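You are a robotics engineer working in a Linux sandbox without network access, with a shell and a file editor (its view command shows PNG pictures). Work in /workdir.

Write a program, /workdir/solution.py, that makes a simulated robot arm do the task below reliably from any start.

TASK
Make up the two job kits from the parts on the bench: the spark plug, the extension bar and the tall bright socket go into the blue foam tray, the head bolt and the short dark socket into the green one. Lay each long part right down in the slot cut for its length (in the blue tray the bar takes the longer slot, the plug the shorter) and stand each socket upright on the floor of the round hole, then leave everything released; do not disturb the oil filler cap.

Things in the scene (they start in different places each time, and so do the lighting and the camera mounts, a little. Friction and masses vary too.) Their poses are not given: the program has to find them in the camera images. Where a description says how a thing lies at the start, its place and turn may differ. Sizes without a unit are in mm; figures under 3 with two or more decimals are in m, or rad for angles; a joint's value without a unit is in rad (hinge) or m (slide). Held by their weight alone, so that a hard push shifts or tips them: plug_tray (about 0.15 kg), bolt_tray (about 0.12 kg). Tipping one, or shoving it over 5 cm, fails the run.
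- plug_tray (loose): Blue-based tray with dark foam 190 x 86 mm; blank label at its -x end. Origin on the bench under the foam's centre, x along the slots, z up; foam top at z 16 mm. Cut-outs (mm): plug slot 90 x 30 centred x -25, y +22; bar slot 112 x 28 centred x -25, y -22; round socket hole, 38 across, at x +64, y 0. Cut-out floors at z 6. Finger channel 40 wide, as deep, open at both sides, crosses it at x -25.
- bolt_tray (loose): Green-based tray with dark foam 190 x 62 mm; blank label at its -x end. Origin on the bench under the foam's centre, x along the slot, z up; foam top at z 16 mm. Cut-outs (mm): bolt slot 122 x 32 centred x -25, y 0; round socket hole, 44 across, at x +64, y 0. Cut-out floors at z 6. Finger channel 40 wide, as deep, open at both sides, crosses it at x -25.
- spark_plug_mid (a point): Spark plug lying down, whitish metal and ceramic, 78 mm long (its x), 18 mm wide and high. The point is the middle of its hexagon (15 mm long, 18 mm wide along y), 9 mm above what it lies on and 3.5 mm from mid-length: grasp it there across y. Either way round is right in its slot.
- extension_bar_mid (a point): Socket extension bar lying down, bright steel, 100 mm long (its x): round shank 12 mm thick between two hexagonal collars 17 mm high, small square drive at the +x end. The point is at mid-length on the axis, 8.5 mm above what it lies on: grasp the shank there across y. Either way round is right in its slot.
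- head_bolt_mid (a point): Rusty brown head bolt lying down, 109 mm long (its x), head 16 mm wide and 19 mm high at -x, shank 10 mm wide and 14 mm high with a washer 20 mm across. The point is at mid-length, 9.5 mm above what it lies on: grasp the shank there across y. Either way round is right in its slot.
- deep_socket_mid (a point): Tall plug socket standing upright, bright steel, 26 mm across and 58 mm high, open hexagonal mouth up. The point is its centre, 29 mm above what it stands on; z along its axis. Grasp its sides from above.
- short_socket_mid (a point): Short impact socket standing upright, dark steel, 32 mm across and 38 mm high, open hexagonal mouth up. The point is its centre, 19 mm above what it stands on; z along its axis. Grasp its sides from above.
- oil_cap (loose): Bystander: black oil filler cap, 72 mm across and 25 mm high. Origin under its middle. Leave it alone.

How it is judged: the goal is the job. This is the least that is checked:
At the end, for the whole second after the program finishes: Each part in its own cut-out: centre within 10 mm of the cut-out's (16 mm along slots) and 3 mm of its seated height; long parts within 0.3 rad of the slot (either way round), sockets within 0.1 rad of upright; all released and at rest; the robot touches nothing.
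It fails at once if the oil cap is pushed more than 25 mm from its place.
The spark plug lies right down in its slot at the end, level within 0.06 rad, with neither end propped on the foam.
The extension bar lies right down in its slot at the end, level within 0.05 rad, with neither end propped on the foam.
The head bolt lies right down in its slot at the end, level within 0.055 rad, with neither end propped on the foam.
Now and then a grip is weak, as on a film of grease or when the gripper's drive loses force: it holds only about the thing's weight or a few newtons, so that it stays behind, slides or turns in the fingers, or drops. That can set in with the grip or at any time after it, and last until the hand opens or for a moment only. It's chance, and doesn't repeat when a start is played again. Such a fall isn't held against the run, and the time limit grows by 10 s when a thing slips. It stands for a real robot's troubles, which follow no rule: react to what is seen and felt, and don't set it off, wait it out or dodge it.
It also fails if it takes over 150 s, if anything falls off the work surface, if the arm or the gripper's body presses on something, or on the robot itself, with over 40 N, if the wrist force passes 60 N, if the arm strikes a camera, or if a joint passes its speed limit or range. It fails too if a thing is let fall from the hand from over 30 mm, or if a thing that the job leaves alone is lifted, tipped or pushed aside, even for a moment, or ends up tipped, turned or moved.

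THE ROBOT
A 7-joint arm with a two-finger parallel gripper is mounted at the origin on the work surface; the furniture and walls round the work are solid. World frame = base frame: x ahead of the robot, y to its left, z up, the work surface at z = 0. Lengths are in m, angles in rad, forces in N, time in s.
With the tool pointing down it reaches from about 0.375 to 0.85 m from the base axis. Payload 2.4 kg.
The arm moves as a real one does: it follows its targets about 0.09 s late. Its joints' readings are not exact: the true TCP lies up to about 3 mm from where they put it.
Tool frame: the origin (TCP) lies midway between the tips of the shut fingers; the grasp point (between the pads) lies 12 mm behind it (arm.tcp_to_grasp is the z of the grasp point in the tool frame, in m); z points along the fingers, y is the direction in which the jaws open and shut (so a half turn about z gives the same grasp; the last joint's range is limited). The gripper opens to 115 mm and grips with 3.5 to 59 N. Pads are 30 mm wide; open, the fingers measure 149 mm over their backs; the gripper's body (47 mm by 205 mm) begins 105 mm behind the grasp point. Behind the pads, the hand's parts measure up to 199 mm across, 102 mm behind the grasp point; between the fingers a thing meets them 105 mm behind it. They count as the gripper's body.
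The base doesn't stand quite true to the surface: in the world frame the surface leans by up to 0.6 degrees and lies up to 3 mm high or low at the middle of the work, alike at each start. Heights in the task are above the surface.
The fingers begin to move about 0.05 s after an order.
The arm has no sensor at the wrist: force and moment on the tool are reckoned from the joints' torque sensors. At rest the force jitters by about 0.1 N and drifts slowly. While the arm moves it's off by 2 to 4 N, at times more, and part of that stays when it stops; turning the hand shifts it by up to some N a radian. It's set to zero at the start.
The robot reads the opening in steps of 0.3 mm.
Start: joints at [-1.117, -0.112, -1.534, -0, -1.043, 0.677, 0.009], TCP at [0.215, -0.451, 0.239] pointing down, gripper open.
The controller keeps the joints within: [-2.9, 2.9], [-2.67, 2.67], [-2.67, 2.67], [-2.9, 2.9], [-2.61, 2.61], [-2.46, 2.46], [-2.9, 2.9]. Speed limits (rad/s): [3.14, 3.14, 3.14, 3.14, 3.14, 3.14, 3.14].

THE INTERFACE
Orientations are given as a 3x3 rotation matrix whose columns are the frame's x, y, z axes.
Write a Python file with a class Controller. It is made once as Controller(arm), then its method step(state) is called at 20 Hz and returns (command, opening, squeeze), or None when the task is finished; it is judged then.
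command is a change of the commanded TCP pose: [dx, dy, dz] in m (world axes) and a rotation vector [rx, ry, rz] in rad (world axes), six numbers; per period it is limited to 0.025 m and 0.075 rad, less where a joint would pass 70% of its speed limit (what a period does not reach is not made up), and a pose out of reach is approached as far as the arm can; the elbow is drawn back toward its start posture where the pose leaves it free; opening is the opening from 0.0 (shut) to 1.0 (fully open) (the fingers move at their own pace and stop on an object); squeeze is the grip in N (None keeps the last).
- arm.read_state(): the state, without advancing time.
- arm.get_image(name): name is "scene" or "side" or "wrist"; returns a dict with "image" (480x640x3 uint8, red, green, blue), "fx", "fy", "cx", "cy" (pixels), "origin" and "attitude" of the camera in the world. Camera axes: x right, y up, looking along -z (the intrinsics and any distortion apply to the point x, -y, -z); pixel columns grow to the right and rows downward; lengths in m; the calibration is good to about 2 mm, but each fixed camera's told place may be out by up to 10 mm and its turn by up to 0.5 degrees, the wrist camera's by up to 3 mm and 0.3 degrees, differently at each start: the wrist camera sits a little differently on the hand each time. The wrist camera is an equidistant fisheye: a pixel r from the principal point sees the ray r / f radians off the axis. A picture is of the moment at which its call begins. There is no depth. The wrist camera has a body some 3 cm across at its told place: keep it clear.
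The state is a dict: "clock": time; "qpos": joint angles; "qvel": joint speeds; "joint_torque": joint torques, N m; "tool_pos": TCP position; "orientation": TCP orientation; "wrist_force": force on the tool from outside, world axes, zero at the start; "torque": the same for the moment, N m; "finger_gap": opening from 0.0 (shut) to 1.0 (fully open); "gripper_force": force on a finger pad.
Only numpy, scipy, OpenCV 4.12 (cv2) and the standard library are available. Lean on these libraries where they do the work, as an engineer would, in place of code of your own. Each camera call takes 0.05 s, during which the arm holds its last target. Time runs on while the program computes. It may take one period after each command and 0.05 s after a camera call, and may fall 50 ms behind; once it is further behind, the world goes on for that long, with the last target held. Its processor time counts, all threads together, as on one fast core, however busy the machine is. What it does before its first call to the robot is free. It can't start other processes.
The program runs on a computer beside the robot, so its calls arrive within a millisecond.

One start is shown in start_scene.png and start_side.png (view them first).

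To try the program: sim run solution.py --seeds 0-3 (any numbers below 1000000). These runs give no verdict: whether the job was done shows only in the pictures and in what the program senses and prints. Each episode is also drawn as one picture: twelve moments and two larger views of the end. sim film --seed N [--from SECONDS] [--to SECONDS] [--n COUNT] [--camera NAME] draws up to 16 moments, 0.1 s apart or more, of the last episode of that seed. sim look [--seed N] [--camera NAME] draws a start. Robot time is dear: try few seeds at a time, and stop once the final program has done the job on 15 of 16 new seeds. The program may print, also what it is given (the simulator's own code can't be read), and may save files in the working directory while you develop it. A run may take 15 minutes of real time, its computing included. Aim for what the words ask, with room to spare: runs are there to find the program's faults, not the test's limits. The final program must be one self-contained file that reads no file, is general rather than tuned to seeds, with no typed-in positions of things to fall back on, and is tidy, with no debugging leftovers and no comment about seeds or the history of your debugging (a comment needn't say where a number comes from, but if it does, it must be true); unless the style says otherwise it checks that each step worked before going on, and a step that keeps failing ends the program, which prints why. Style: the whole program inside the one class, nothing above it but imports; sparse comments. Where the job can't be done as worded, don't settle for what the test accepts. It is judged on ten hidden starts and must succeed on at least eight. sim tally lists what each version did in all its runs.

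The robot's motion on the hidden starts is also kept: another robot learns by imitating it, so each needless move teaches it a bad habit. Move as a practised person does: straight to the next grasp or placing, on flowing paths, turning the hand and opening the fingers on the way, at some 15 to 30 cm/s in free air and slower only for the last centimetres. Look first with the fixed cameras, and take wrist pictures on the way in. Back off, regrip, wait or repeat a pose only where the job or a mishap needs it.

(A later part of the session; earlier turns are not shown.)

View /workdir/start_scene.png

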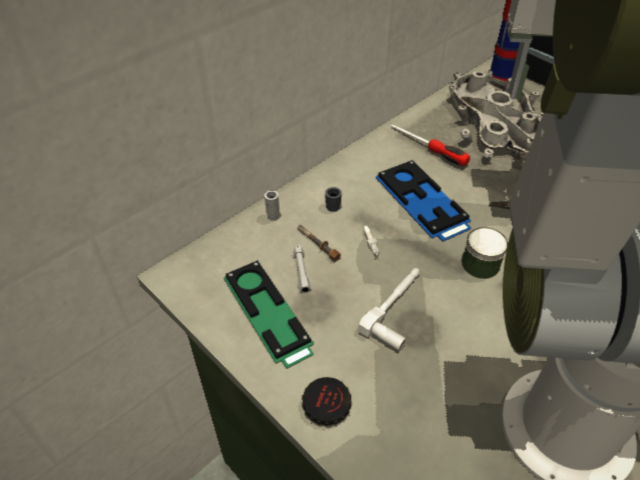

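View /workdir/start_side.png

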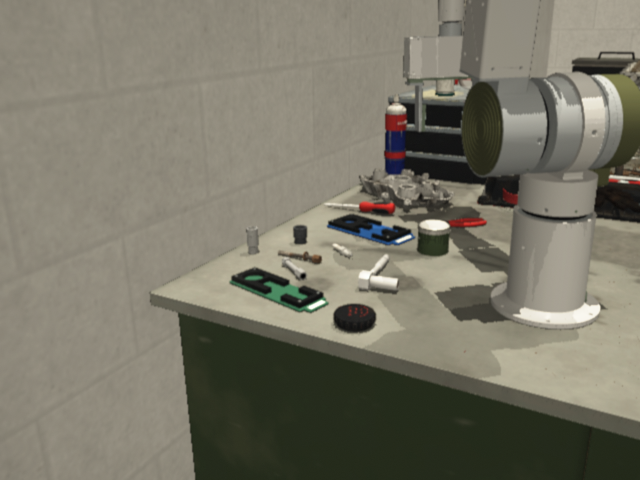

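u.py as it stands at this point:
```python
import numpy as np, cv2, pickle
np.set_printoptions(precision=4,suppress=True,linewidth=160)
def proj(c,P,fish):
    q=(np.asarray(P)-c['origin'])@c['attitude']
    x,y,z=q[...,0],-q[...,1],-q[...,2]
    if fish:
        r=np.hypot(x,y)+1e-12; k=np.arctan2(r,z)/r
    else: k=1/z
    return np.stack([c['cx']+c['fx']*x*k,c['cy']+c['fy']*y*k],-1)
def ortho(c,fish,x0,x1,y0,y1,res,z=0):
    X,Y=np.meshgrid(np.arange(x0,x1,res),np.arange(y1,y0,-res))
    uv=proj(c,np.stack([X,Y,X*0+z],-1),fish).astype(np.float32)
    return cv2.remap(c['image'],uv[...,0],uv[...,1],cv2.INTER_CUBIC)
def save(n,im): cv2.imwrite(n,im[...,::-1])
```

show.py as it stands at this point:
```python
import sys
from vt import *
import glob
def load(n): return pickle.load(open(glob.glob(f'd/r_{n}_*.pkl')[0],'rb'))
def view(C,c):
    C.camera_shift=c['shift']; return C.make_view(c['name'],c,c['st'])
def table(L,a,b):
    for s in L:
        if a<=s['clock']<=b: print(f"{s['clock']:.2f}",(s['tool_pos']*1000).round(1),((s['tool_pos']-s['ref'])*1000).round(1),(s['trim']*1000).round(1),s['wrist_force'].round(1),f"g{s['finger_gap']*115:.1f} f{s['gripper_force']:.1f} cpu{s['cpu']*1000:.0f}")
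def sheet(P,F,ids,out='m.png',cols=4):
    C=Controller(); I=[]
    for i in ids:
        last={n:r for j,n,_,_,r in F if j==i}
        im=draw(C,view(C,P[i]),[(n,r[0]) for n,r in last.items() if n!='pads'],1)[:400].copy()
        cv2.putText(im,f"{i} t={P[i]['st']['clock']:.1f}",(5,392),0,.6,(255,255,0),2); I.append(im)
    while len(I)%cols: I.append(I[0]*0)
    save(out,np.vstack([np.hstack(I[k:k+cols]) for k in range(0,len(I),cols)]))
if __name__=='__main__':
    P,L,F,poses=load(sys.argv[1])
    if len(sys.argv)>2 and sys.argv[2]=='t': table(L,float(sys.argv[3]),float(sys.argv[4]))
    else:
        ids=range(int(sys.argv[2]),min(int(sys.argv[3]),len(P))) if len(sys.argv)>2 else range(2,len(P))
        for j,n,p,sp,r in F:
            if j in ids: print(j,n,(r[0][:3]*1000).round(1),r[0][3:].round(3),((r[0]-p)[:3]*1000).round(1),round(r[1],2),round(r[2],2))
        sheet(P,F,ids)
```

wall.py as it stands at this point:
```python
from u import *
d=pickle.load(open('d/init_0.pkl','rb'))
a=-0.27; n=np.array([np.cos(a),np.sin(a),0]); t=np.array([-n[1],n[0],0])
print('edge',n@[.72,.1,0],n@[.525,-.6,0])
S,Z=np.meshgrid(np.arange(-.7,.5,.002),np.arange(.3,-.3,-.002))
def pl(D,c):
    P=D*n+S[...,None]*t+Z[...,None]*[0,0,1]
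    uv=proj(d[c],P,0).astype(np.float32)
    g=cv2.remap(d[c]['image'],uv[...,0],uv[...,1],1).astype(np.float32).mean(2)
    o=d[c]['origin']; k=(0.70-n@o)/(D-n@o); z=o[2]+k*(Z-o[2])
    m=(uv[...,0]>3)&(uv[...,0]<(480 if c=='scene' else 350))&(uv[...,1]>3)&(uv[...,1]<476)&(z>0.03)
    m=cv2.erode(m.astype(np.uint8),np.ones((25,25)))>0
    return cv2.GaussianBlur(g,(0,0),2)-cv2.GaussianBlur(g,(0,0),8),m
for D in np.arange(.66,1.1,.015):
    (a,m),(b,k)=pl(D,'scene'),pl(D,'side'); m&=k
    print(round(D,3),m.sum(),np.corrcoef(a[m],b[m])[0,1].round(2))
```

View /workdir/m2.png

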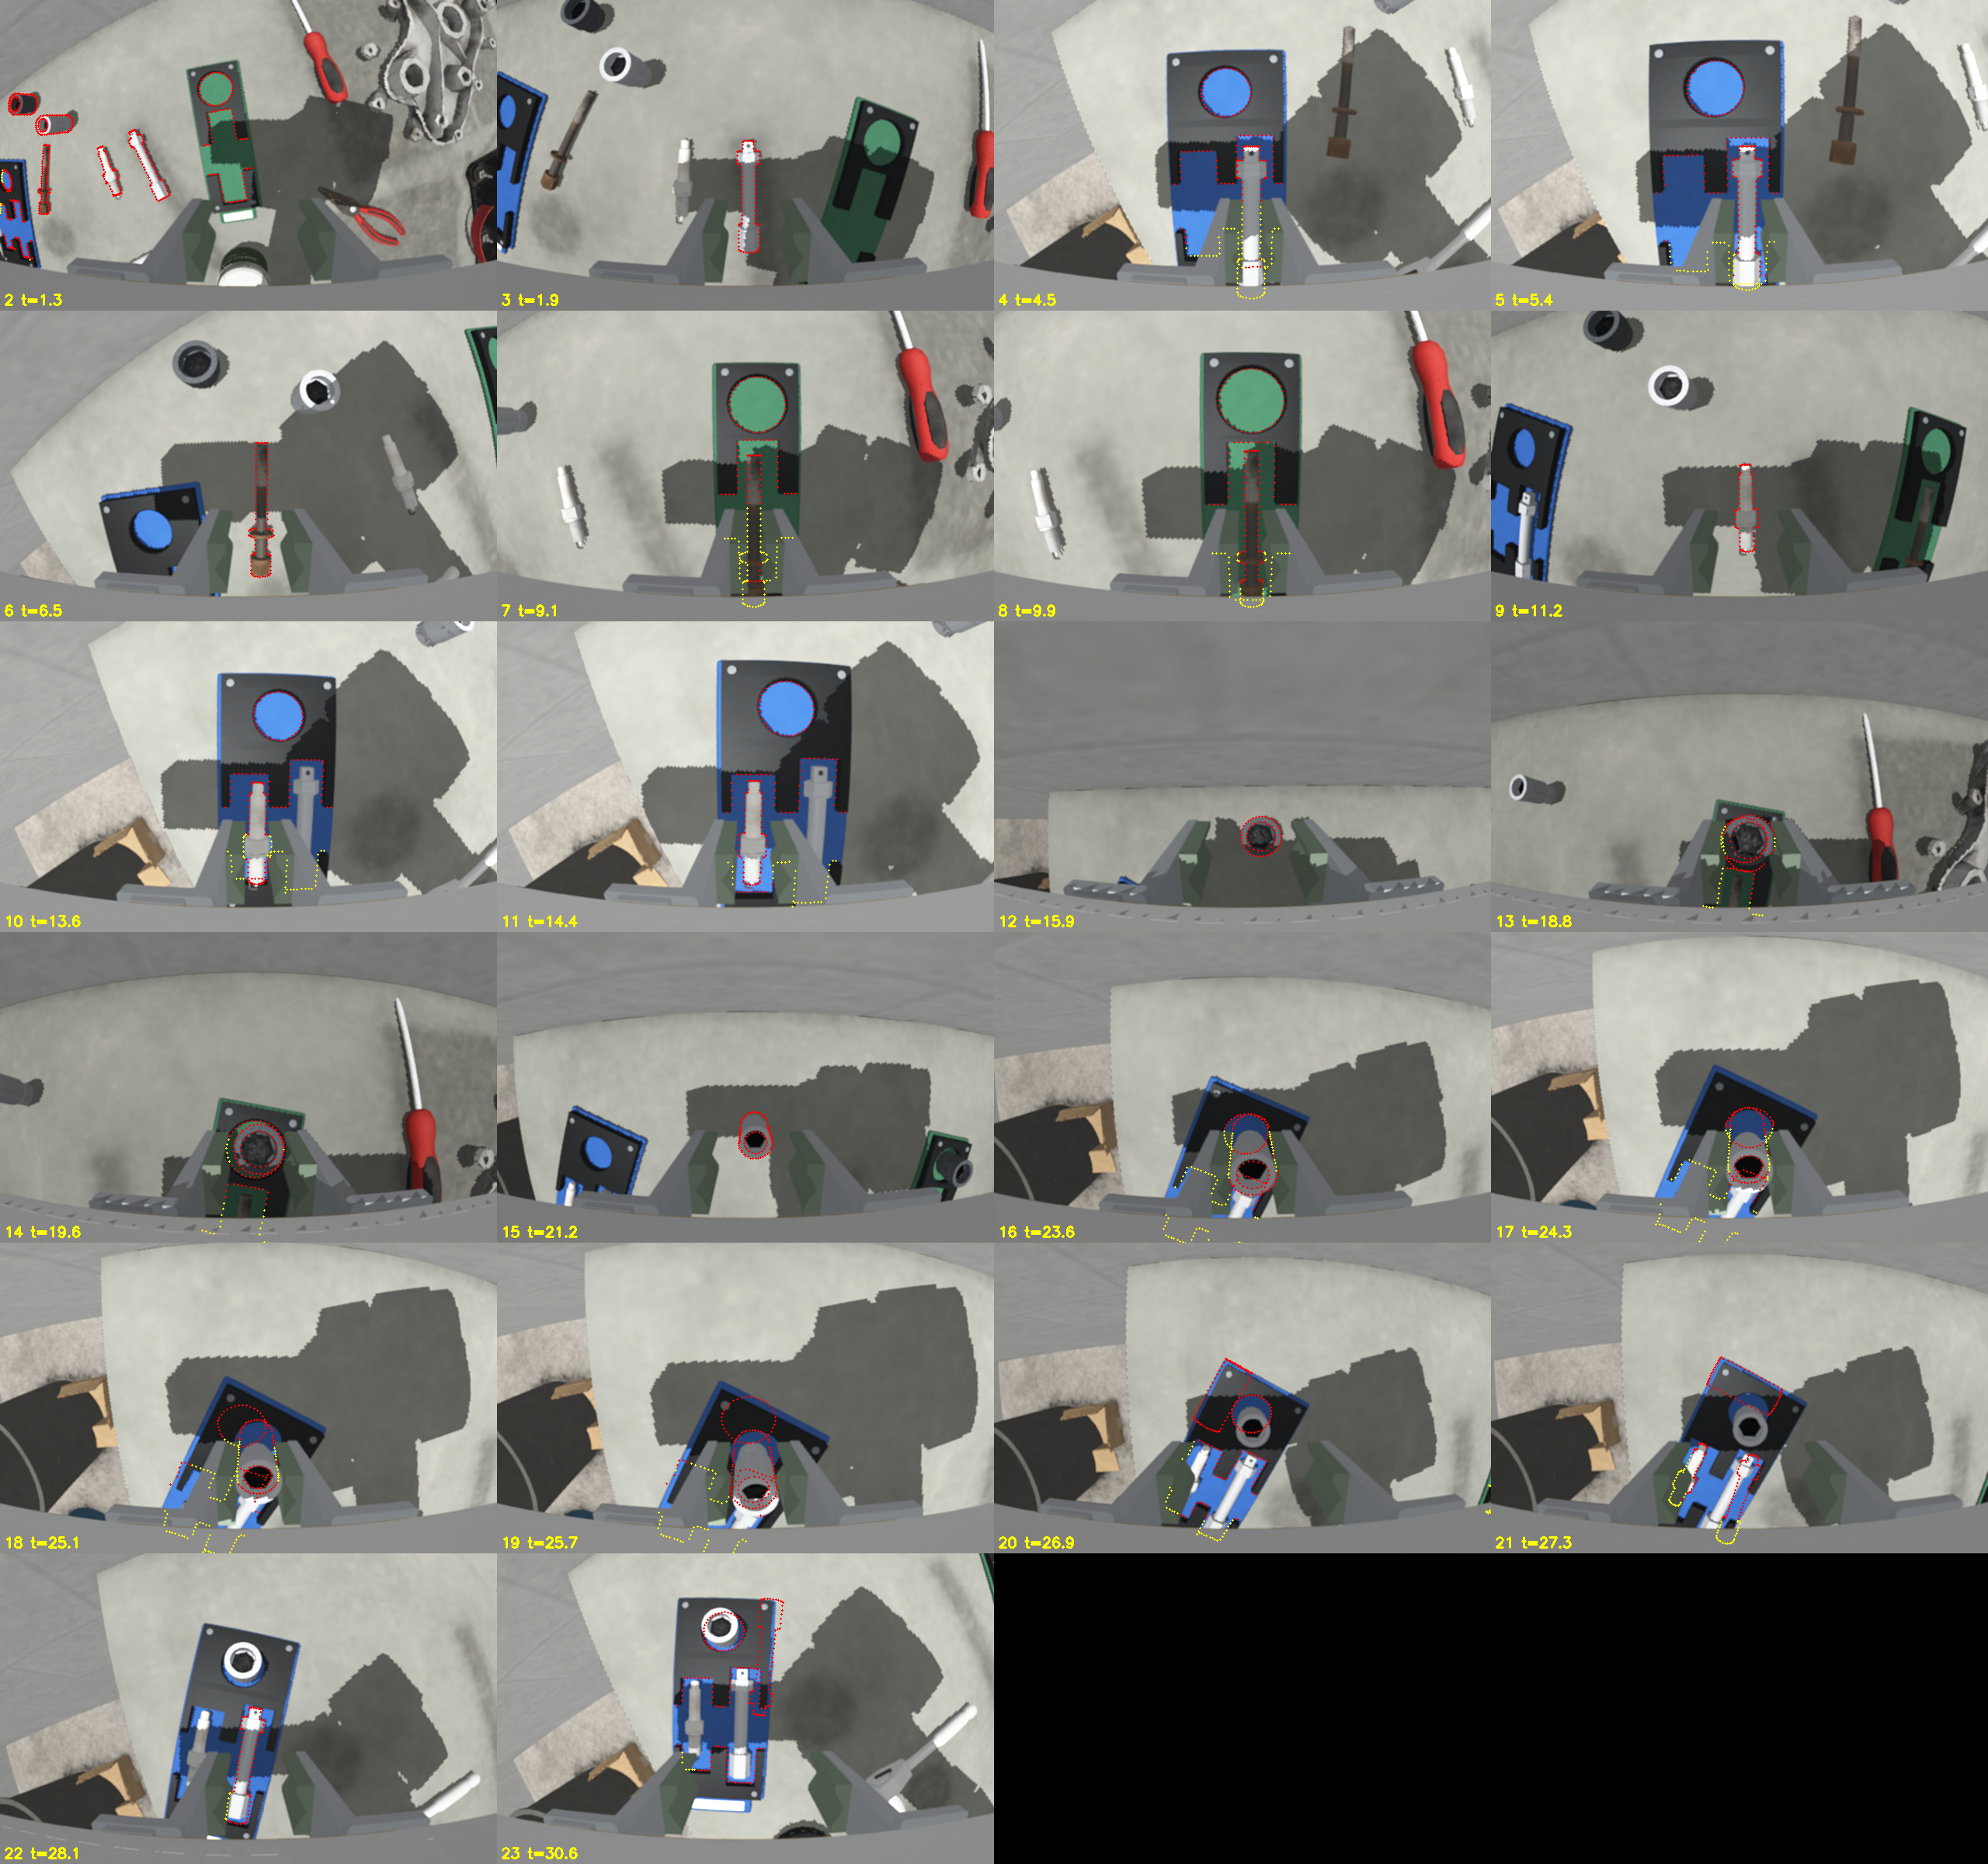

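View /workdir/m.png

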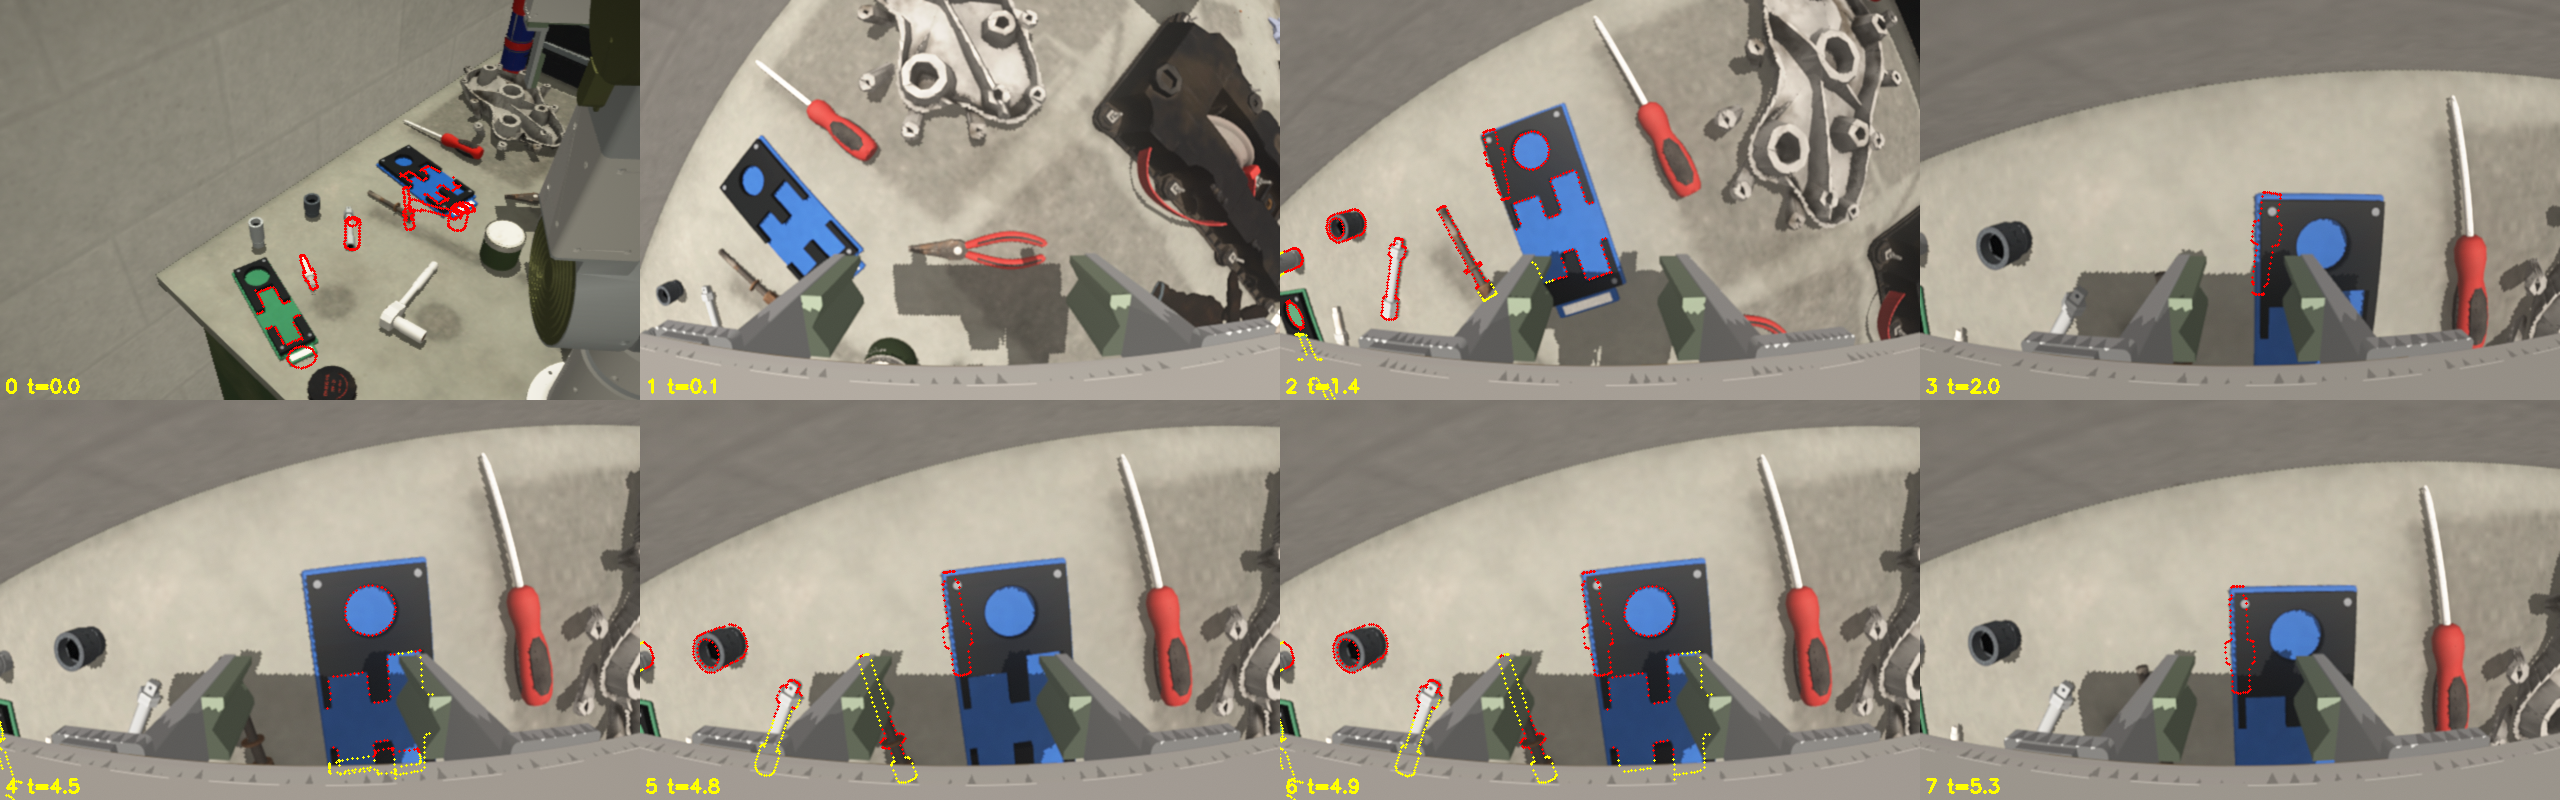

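```bash
cd /workdir; mkdir -p looks; for s in $(seq 0 39); do p=$(sim look --seed $s | sed 's/picture: //'); mv $p looks/$s.png; done; cat > mklooks.py <<'E'
from u import *
d=pickle.load(open('d/init_0.pkl','rb')); ref=d['scene']; sift=cv2.SIFT_create(contrastThreshold=.01)
m=np.zeros((480,640),np.uint8); m[60:165,370:520]=255; m[255:350,350:450]=255; m[200:270,450:505]=255; m[270:480,100:230]=255
k0,d0=sift.detectAndCompute(ref['image'],m); out=[]
for s in range(40):
    im=cv2.imread(f'looks/{s}.png')[...,::-1].copy(); k,e=sift.detectAndCompute(im,None)
    M=[a for a,b in cv2.BFMatcher().knnMatch(d0,e,2) if a.distance<.8*b.distance]
    A,i=cv2.estimateAffinePartial2D(np.float32([k[a.trainIdx].pt for a in M]),np.float32([k0[a.queryIdx].pt for a in M]),ransacReprojThreshold=4)
    out.append(dict(ref,image=cv2.warpAffine(im,A,(640,480),flags=cv2.INTER_CUBIC,borderMode=cv2.BORDER_REPLICATE),name='scene',st=d['st'])); print(i.sum(),end=' ')
pickle.dump(out,open('looks.pkl','wb'))
I=[c['image'][130:400,160:500] for c in out]
save('m.png',np.vstack([np.hstack(I[i:i+8]) for i in range(0,40,8)]))
E
python3 mklooks.py
```

View /workdir/m.png

```text
357 118 82 126 120 75 130 92 119 107 89 31 86 121 58 78 105 138 118 104 27 70 88 27 98 24 87 94 109 116 58 68 86 70 105 98 100 136 139 72
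```

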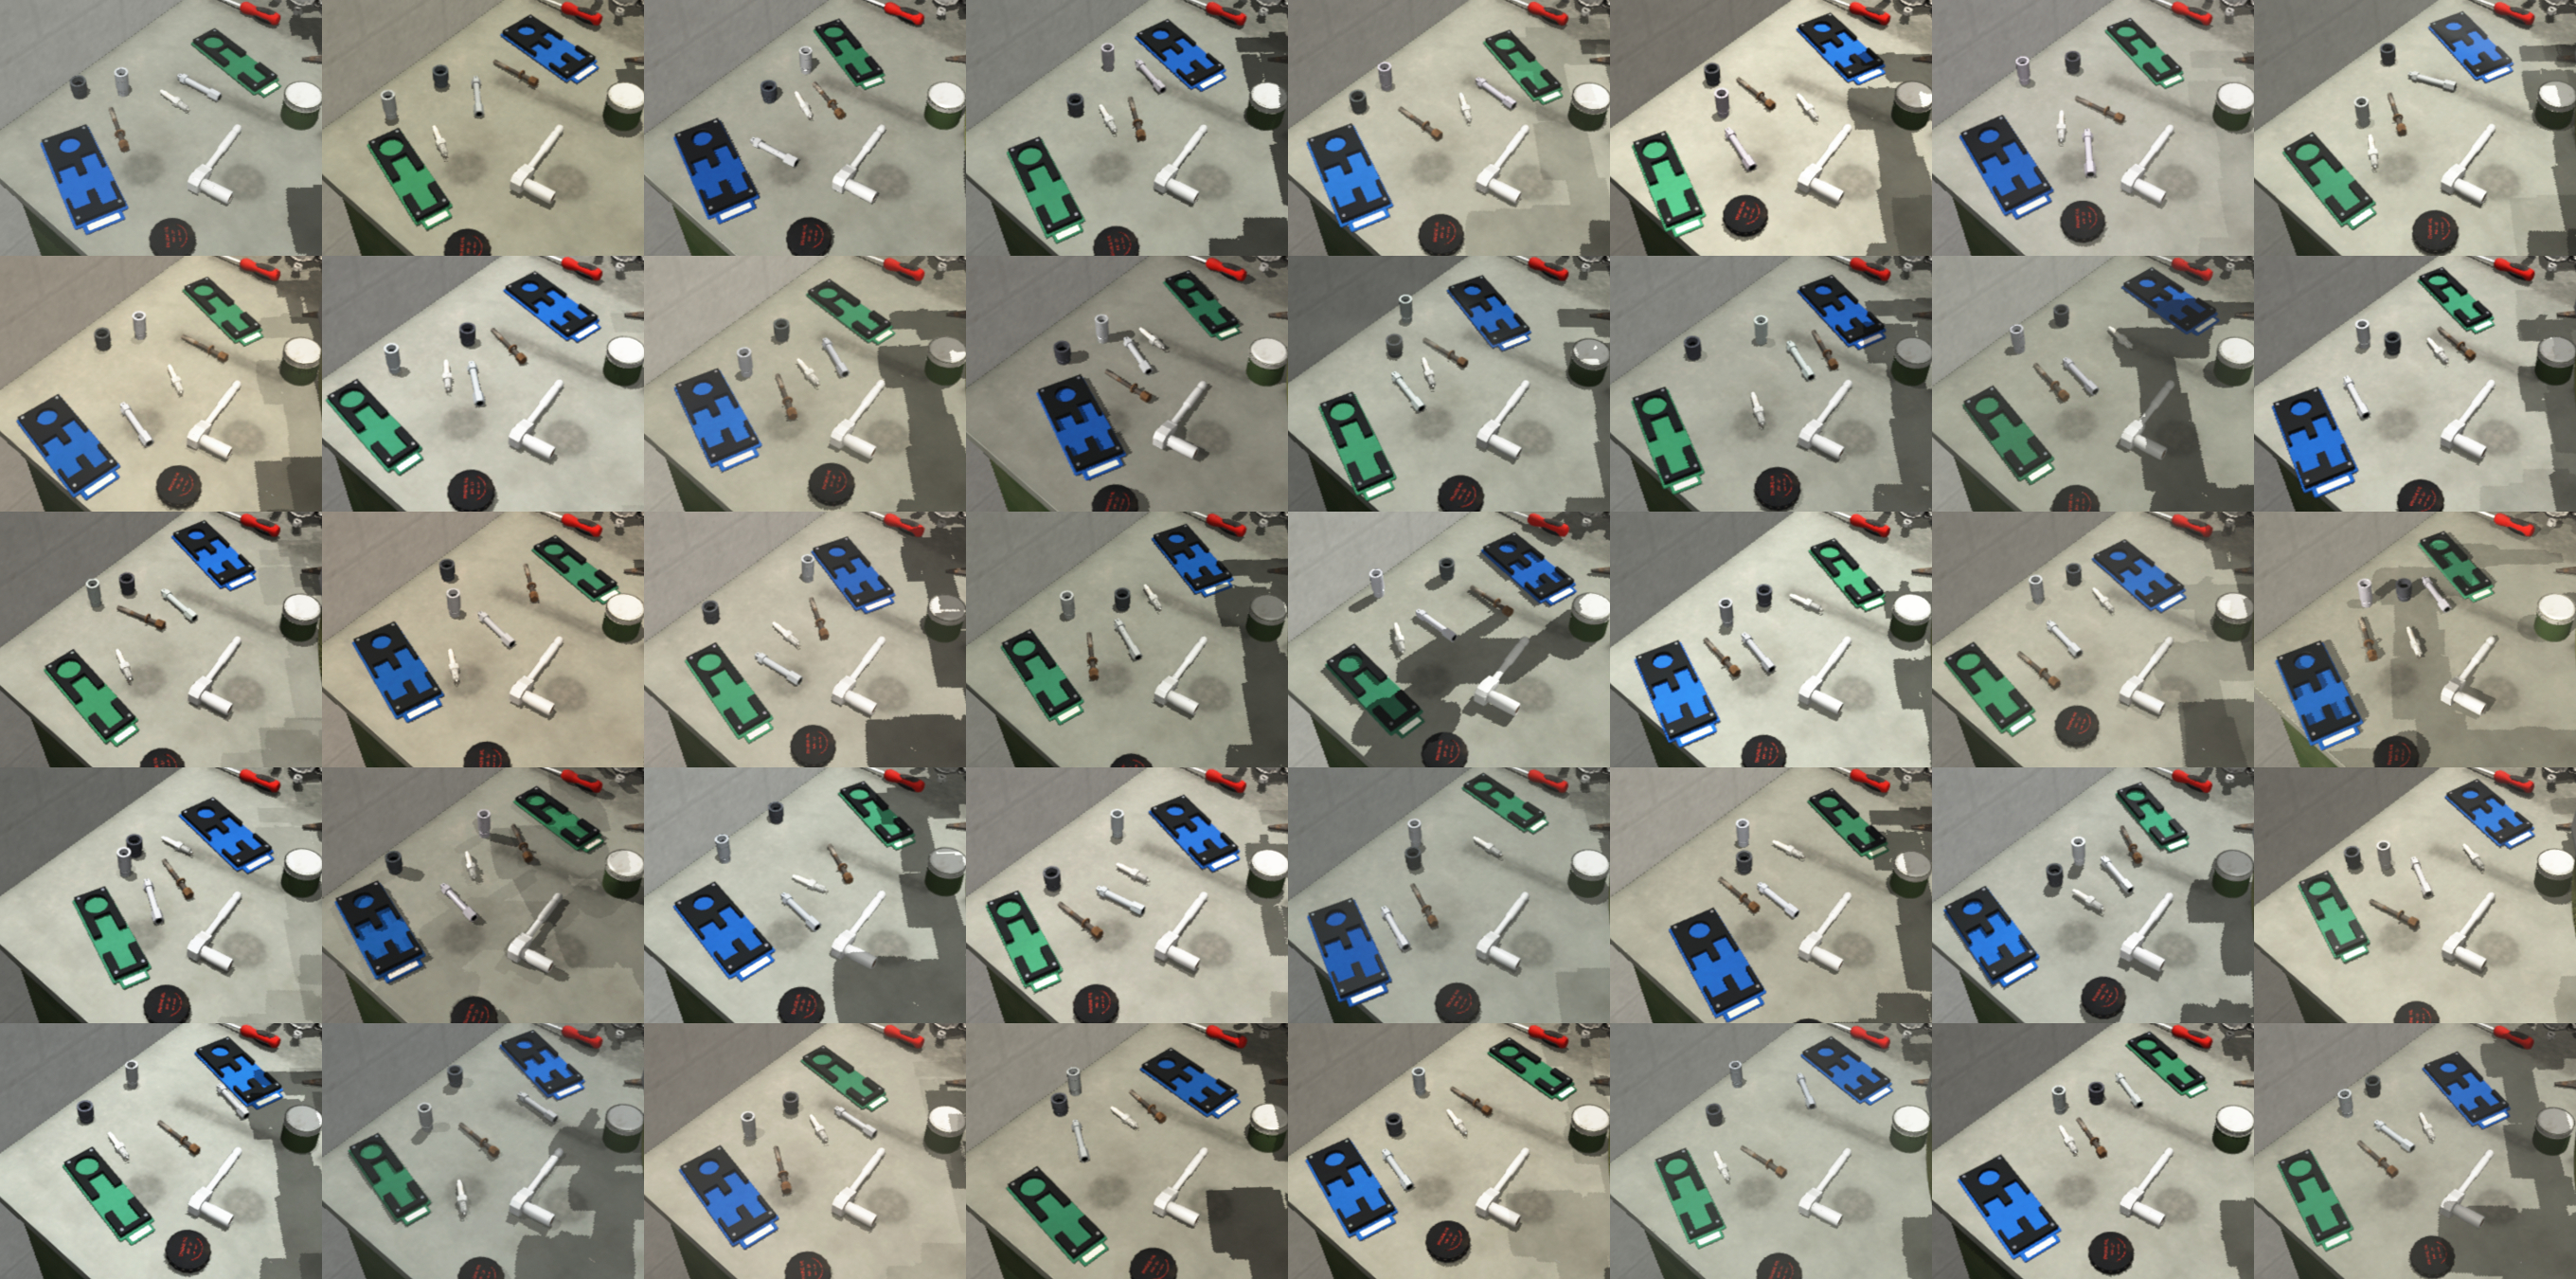

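```bash
cd /workdir; cat > cols.py <<'E'
from u import *
out=pickle.load(open('looks.pkl','rb')); I=[]
for c in out:
    L=np.log(cv2.GaussianBlur(c['image'].astype(np.float32),(0,0),.8)+6)[130:400,160:500]
    a=L[...,0]-L[...,1]; b=L[...,2]-L[...,1]
    r=np.s_[80:200,80:250]; a-=np.median(a[r]); b-=np.median(b[r])
    I.append(np.clip(np.dstack([60+a*1500,60+0*a,60+b*1500]),0,255).astype(np.uint8))
save('m.png',np.vstack([np.hstack(I[i:i+8]) for i in range(0,40,8)]))
from show import *
C=Controller()
for n,ids in ((4,(3,5,11,14,19,20,23)),(3,(2,3))):
  P,L,F,_=load(n)
  for i in ids:
    im=P[i]['image']; print(n,i,np.percentile(im[:350,:,1],[50,75,90]))
P=load(4)[0]
for nm,i,x,y in (('bench',11,120,200),('benchsh',11,480,250),('foam lit',11,360,160),('foam sh',11,335,225),('blue',11,368,112),('bluesh',11,385,230),('plug',11,322,235),('plug',11,322,290),('bar',11,405,250),('pad',11,360,300),('finger',11,400,330),('green',8,335,115),('greensh',8,312,240),('bolt',8,333,240),('boltsh',8,333,280),('short ring',14,312,282),('short in',14,332,282),('tall ring',20,316,238),('tall side',20,332,210),('label',23,295,328),('foam',20,280,200)):
    p=P[i]['image'][y-1:y+2,x-1:x+2].reshape(-1,3).mean(0); l=np.log(p+6); print(nm,p.round(),round(l[0]-l[1],2),round(l[2]-l[1],2))
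E
python3 cols.py
```

View /workdir/m.png

```text
4 3 [172. 180. 184.]
4 5 [150. 217. 223.]
4 11 [156. 214. 222.]
4 14 [141. 154. 158.]
4 19 [152. 199. 205.]
4 20 [146. 186. 192.]
4 23 [157. 200. 205.]
3 2 [149. 185. 197.]
3 3 [141. 183. 189.]
bench [195. 191. 184.] 0.02 -0.04
benchsh [103. 104.  98.] -0.01 -0.06
foam lit [87. 90. 91.] -0.03 0.01
foam sh [187. 186. 181.] 0.0 -0.03
blue [ 90. 157. 242.] -0.53 0.42
bluesh [31. 31. 32.] -0.02 0.01
plug [170. 170. 166.] 0.0 -0.02
plug [169. 169. 166.] 0.0 -0.02
bar [138. 140. 143.] -0.01 0.02
pad [89. 99. 86.] -0.11 -0.13
finger [122. 126. 130.] -0.03 0.03
green [ 95. 164. 128.] -0.53 -0.24
greensh [44. 77. 60.] -0.5 -0.23
bolt [96. 92. 85.] 0.04 -0.07
boltsh [53. 50. 48.] 0.05 -0.04
short ring [42. 43. 45.] -0.02 0.04
short in [59. 59. 60.] -0.01 0.02
tall ring [124. 127. 130.] -0.02 0.02
tall side [ 56.  74. 109.] -0.25 0.36
label [255. 255. 255.] 0.0 -0.0
foam [27. 27. 28.] -0.01 0.03
```

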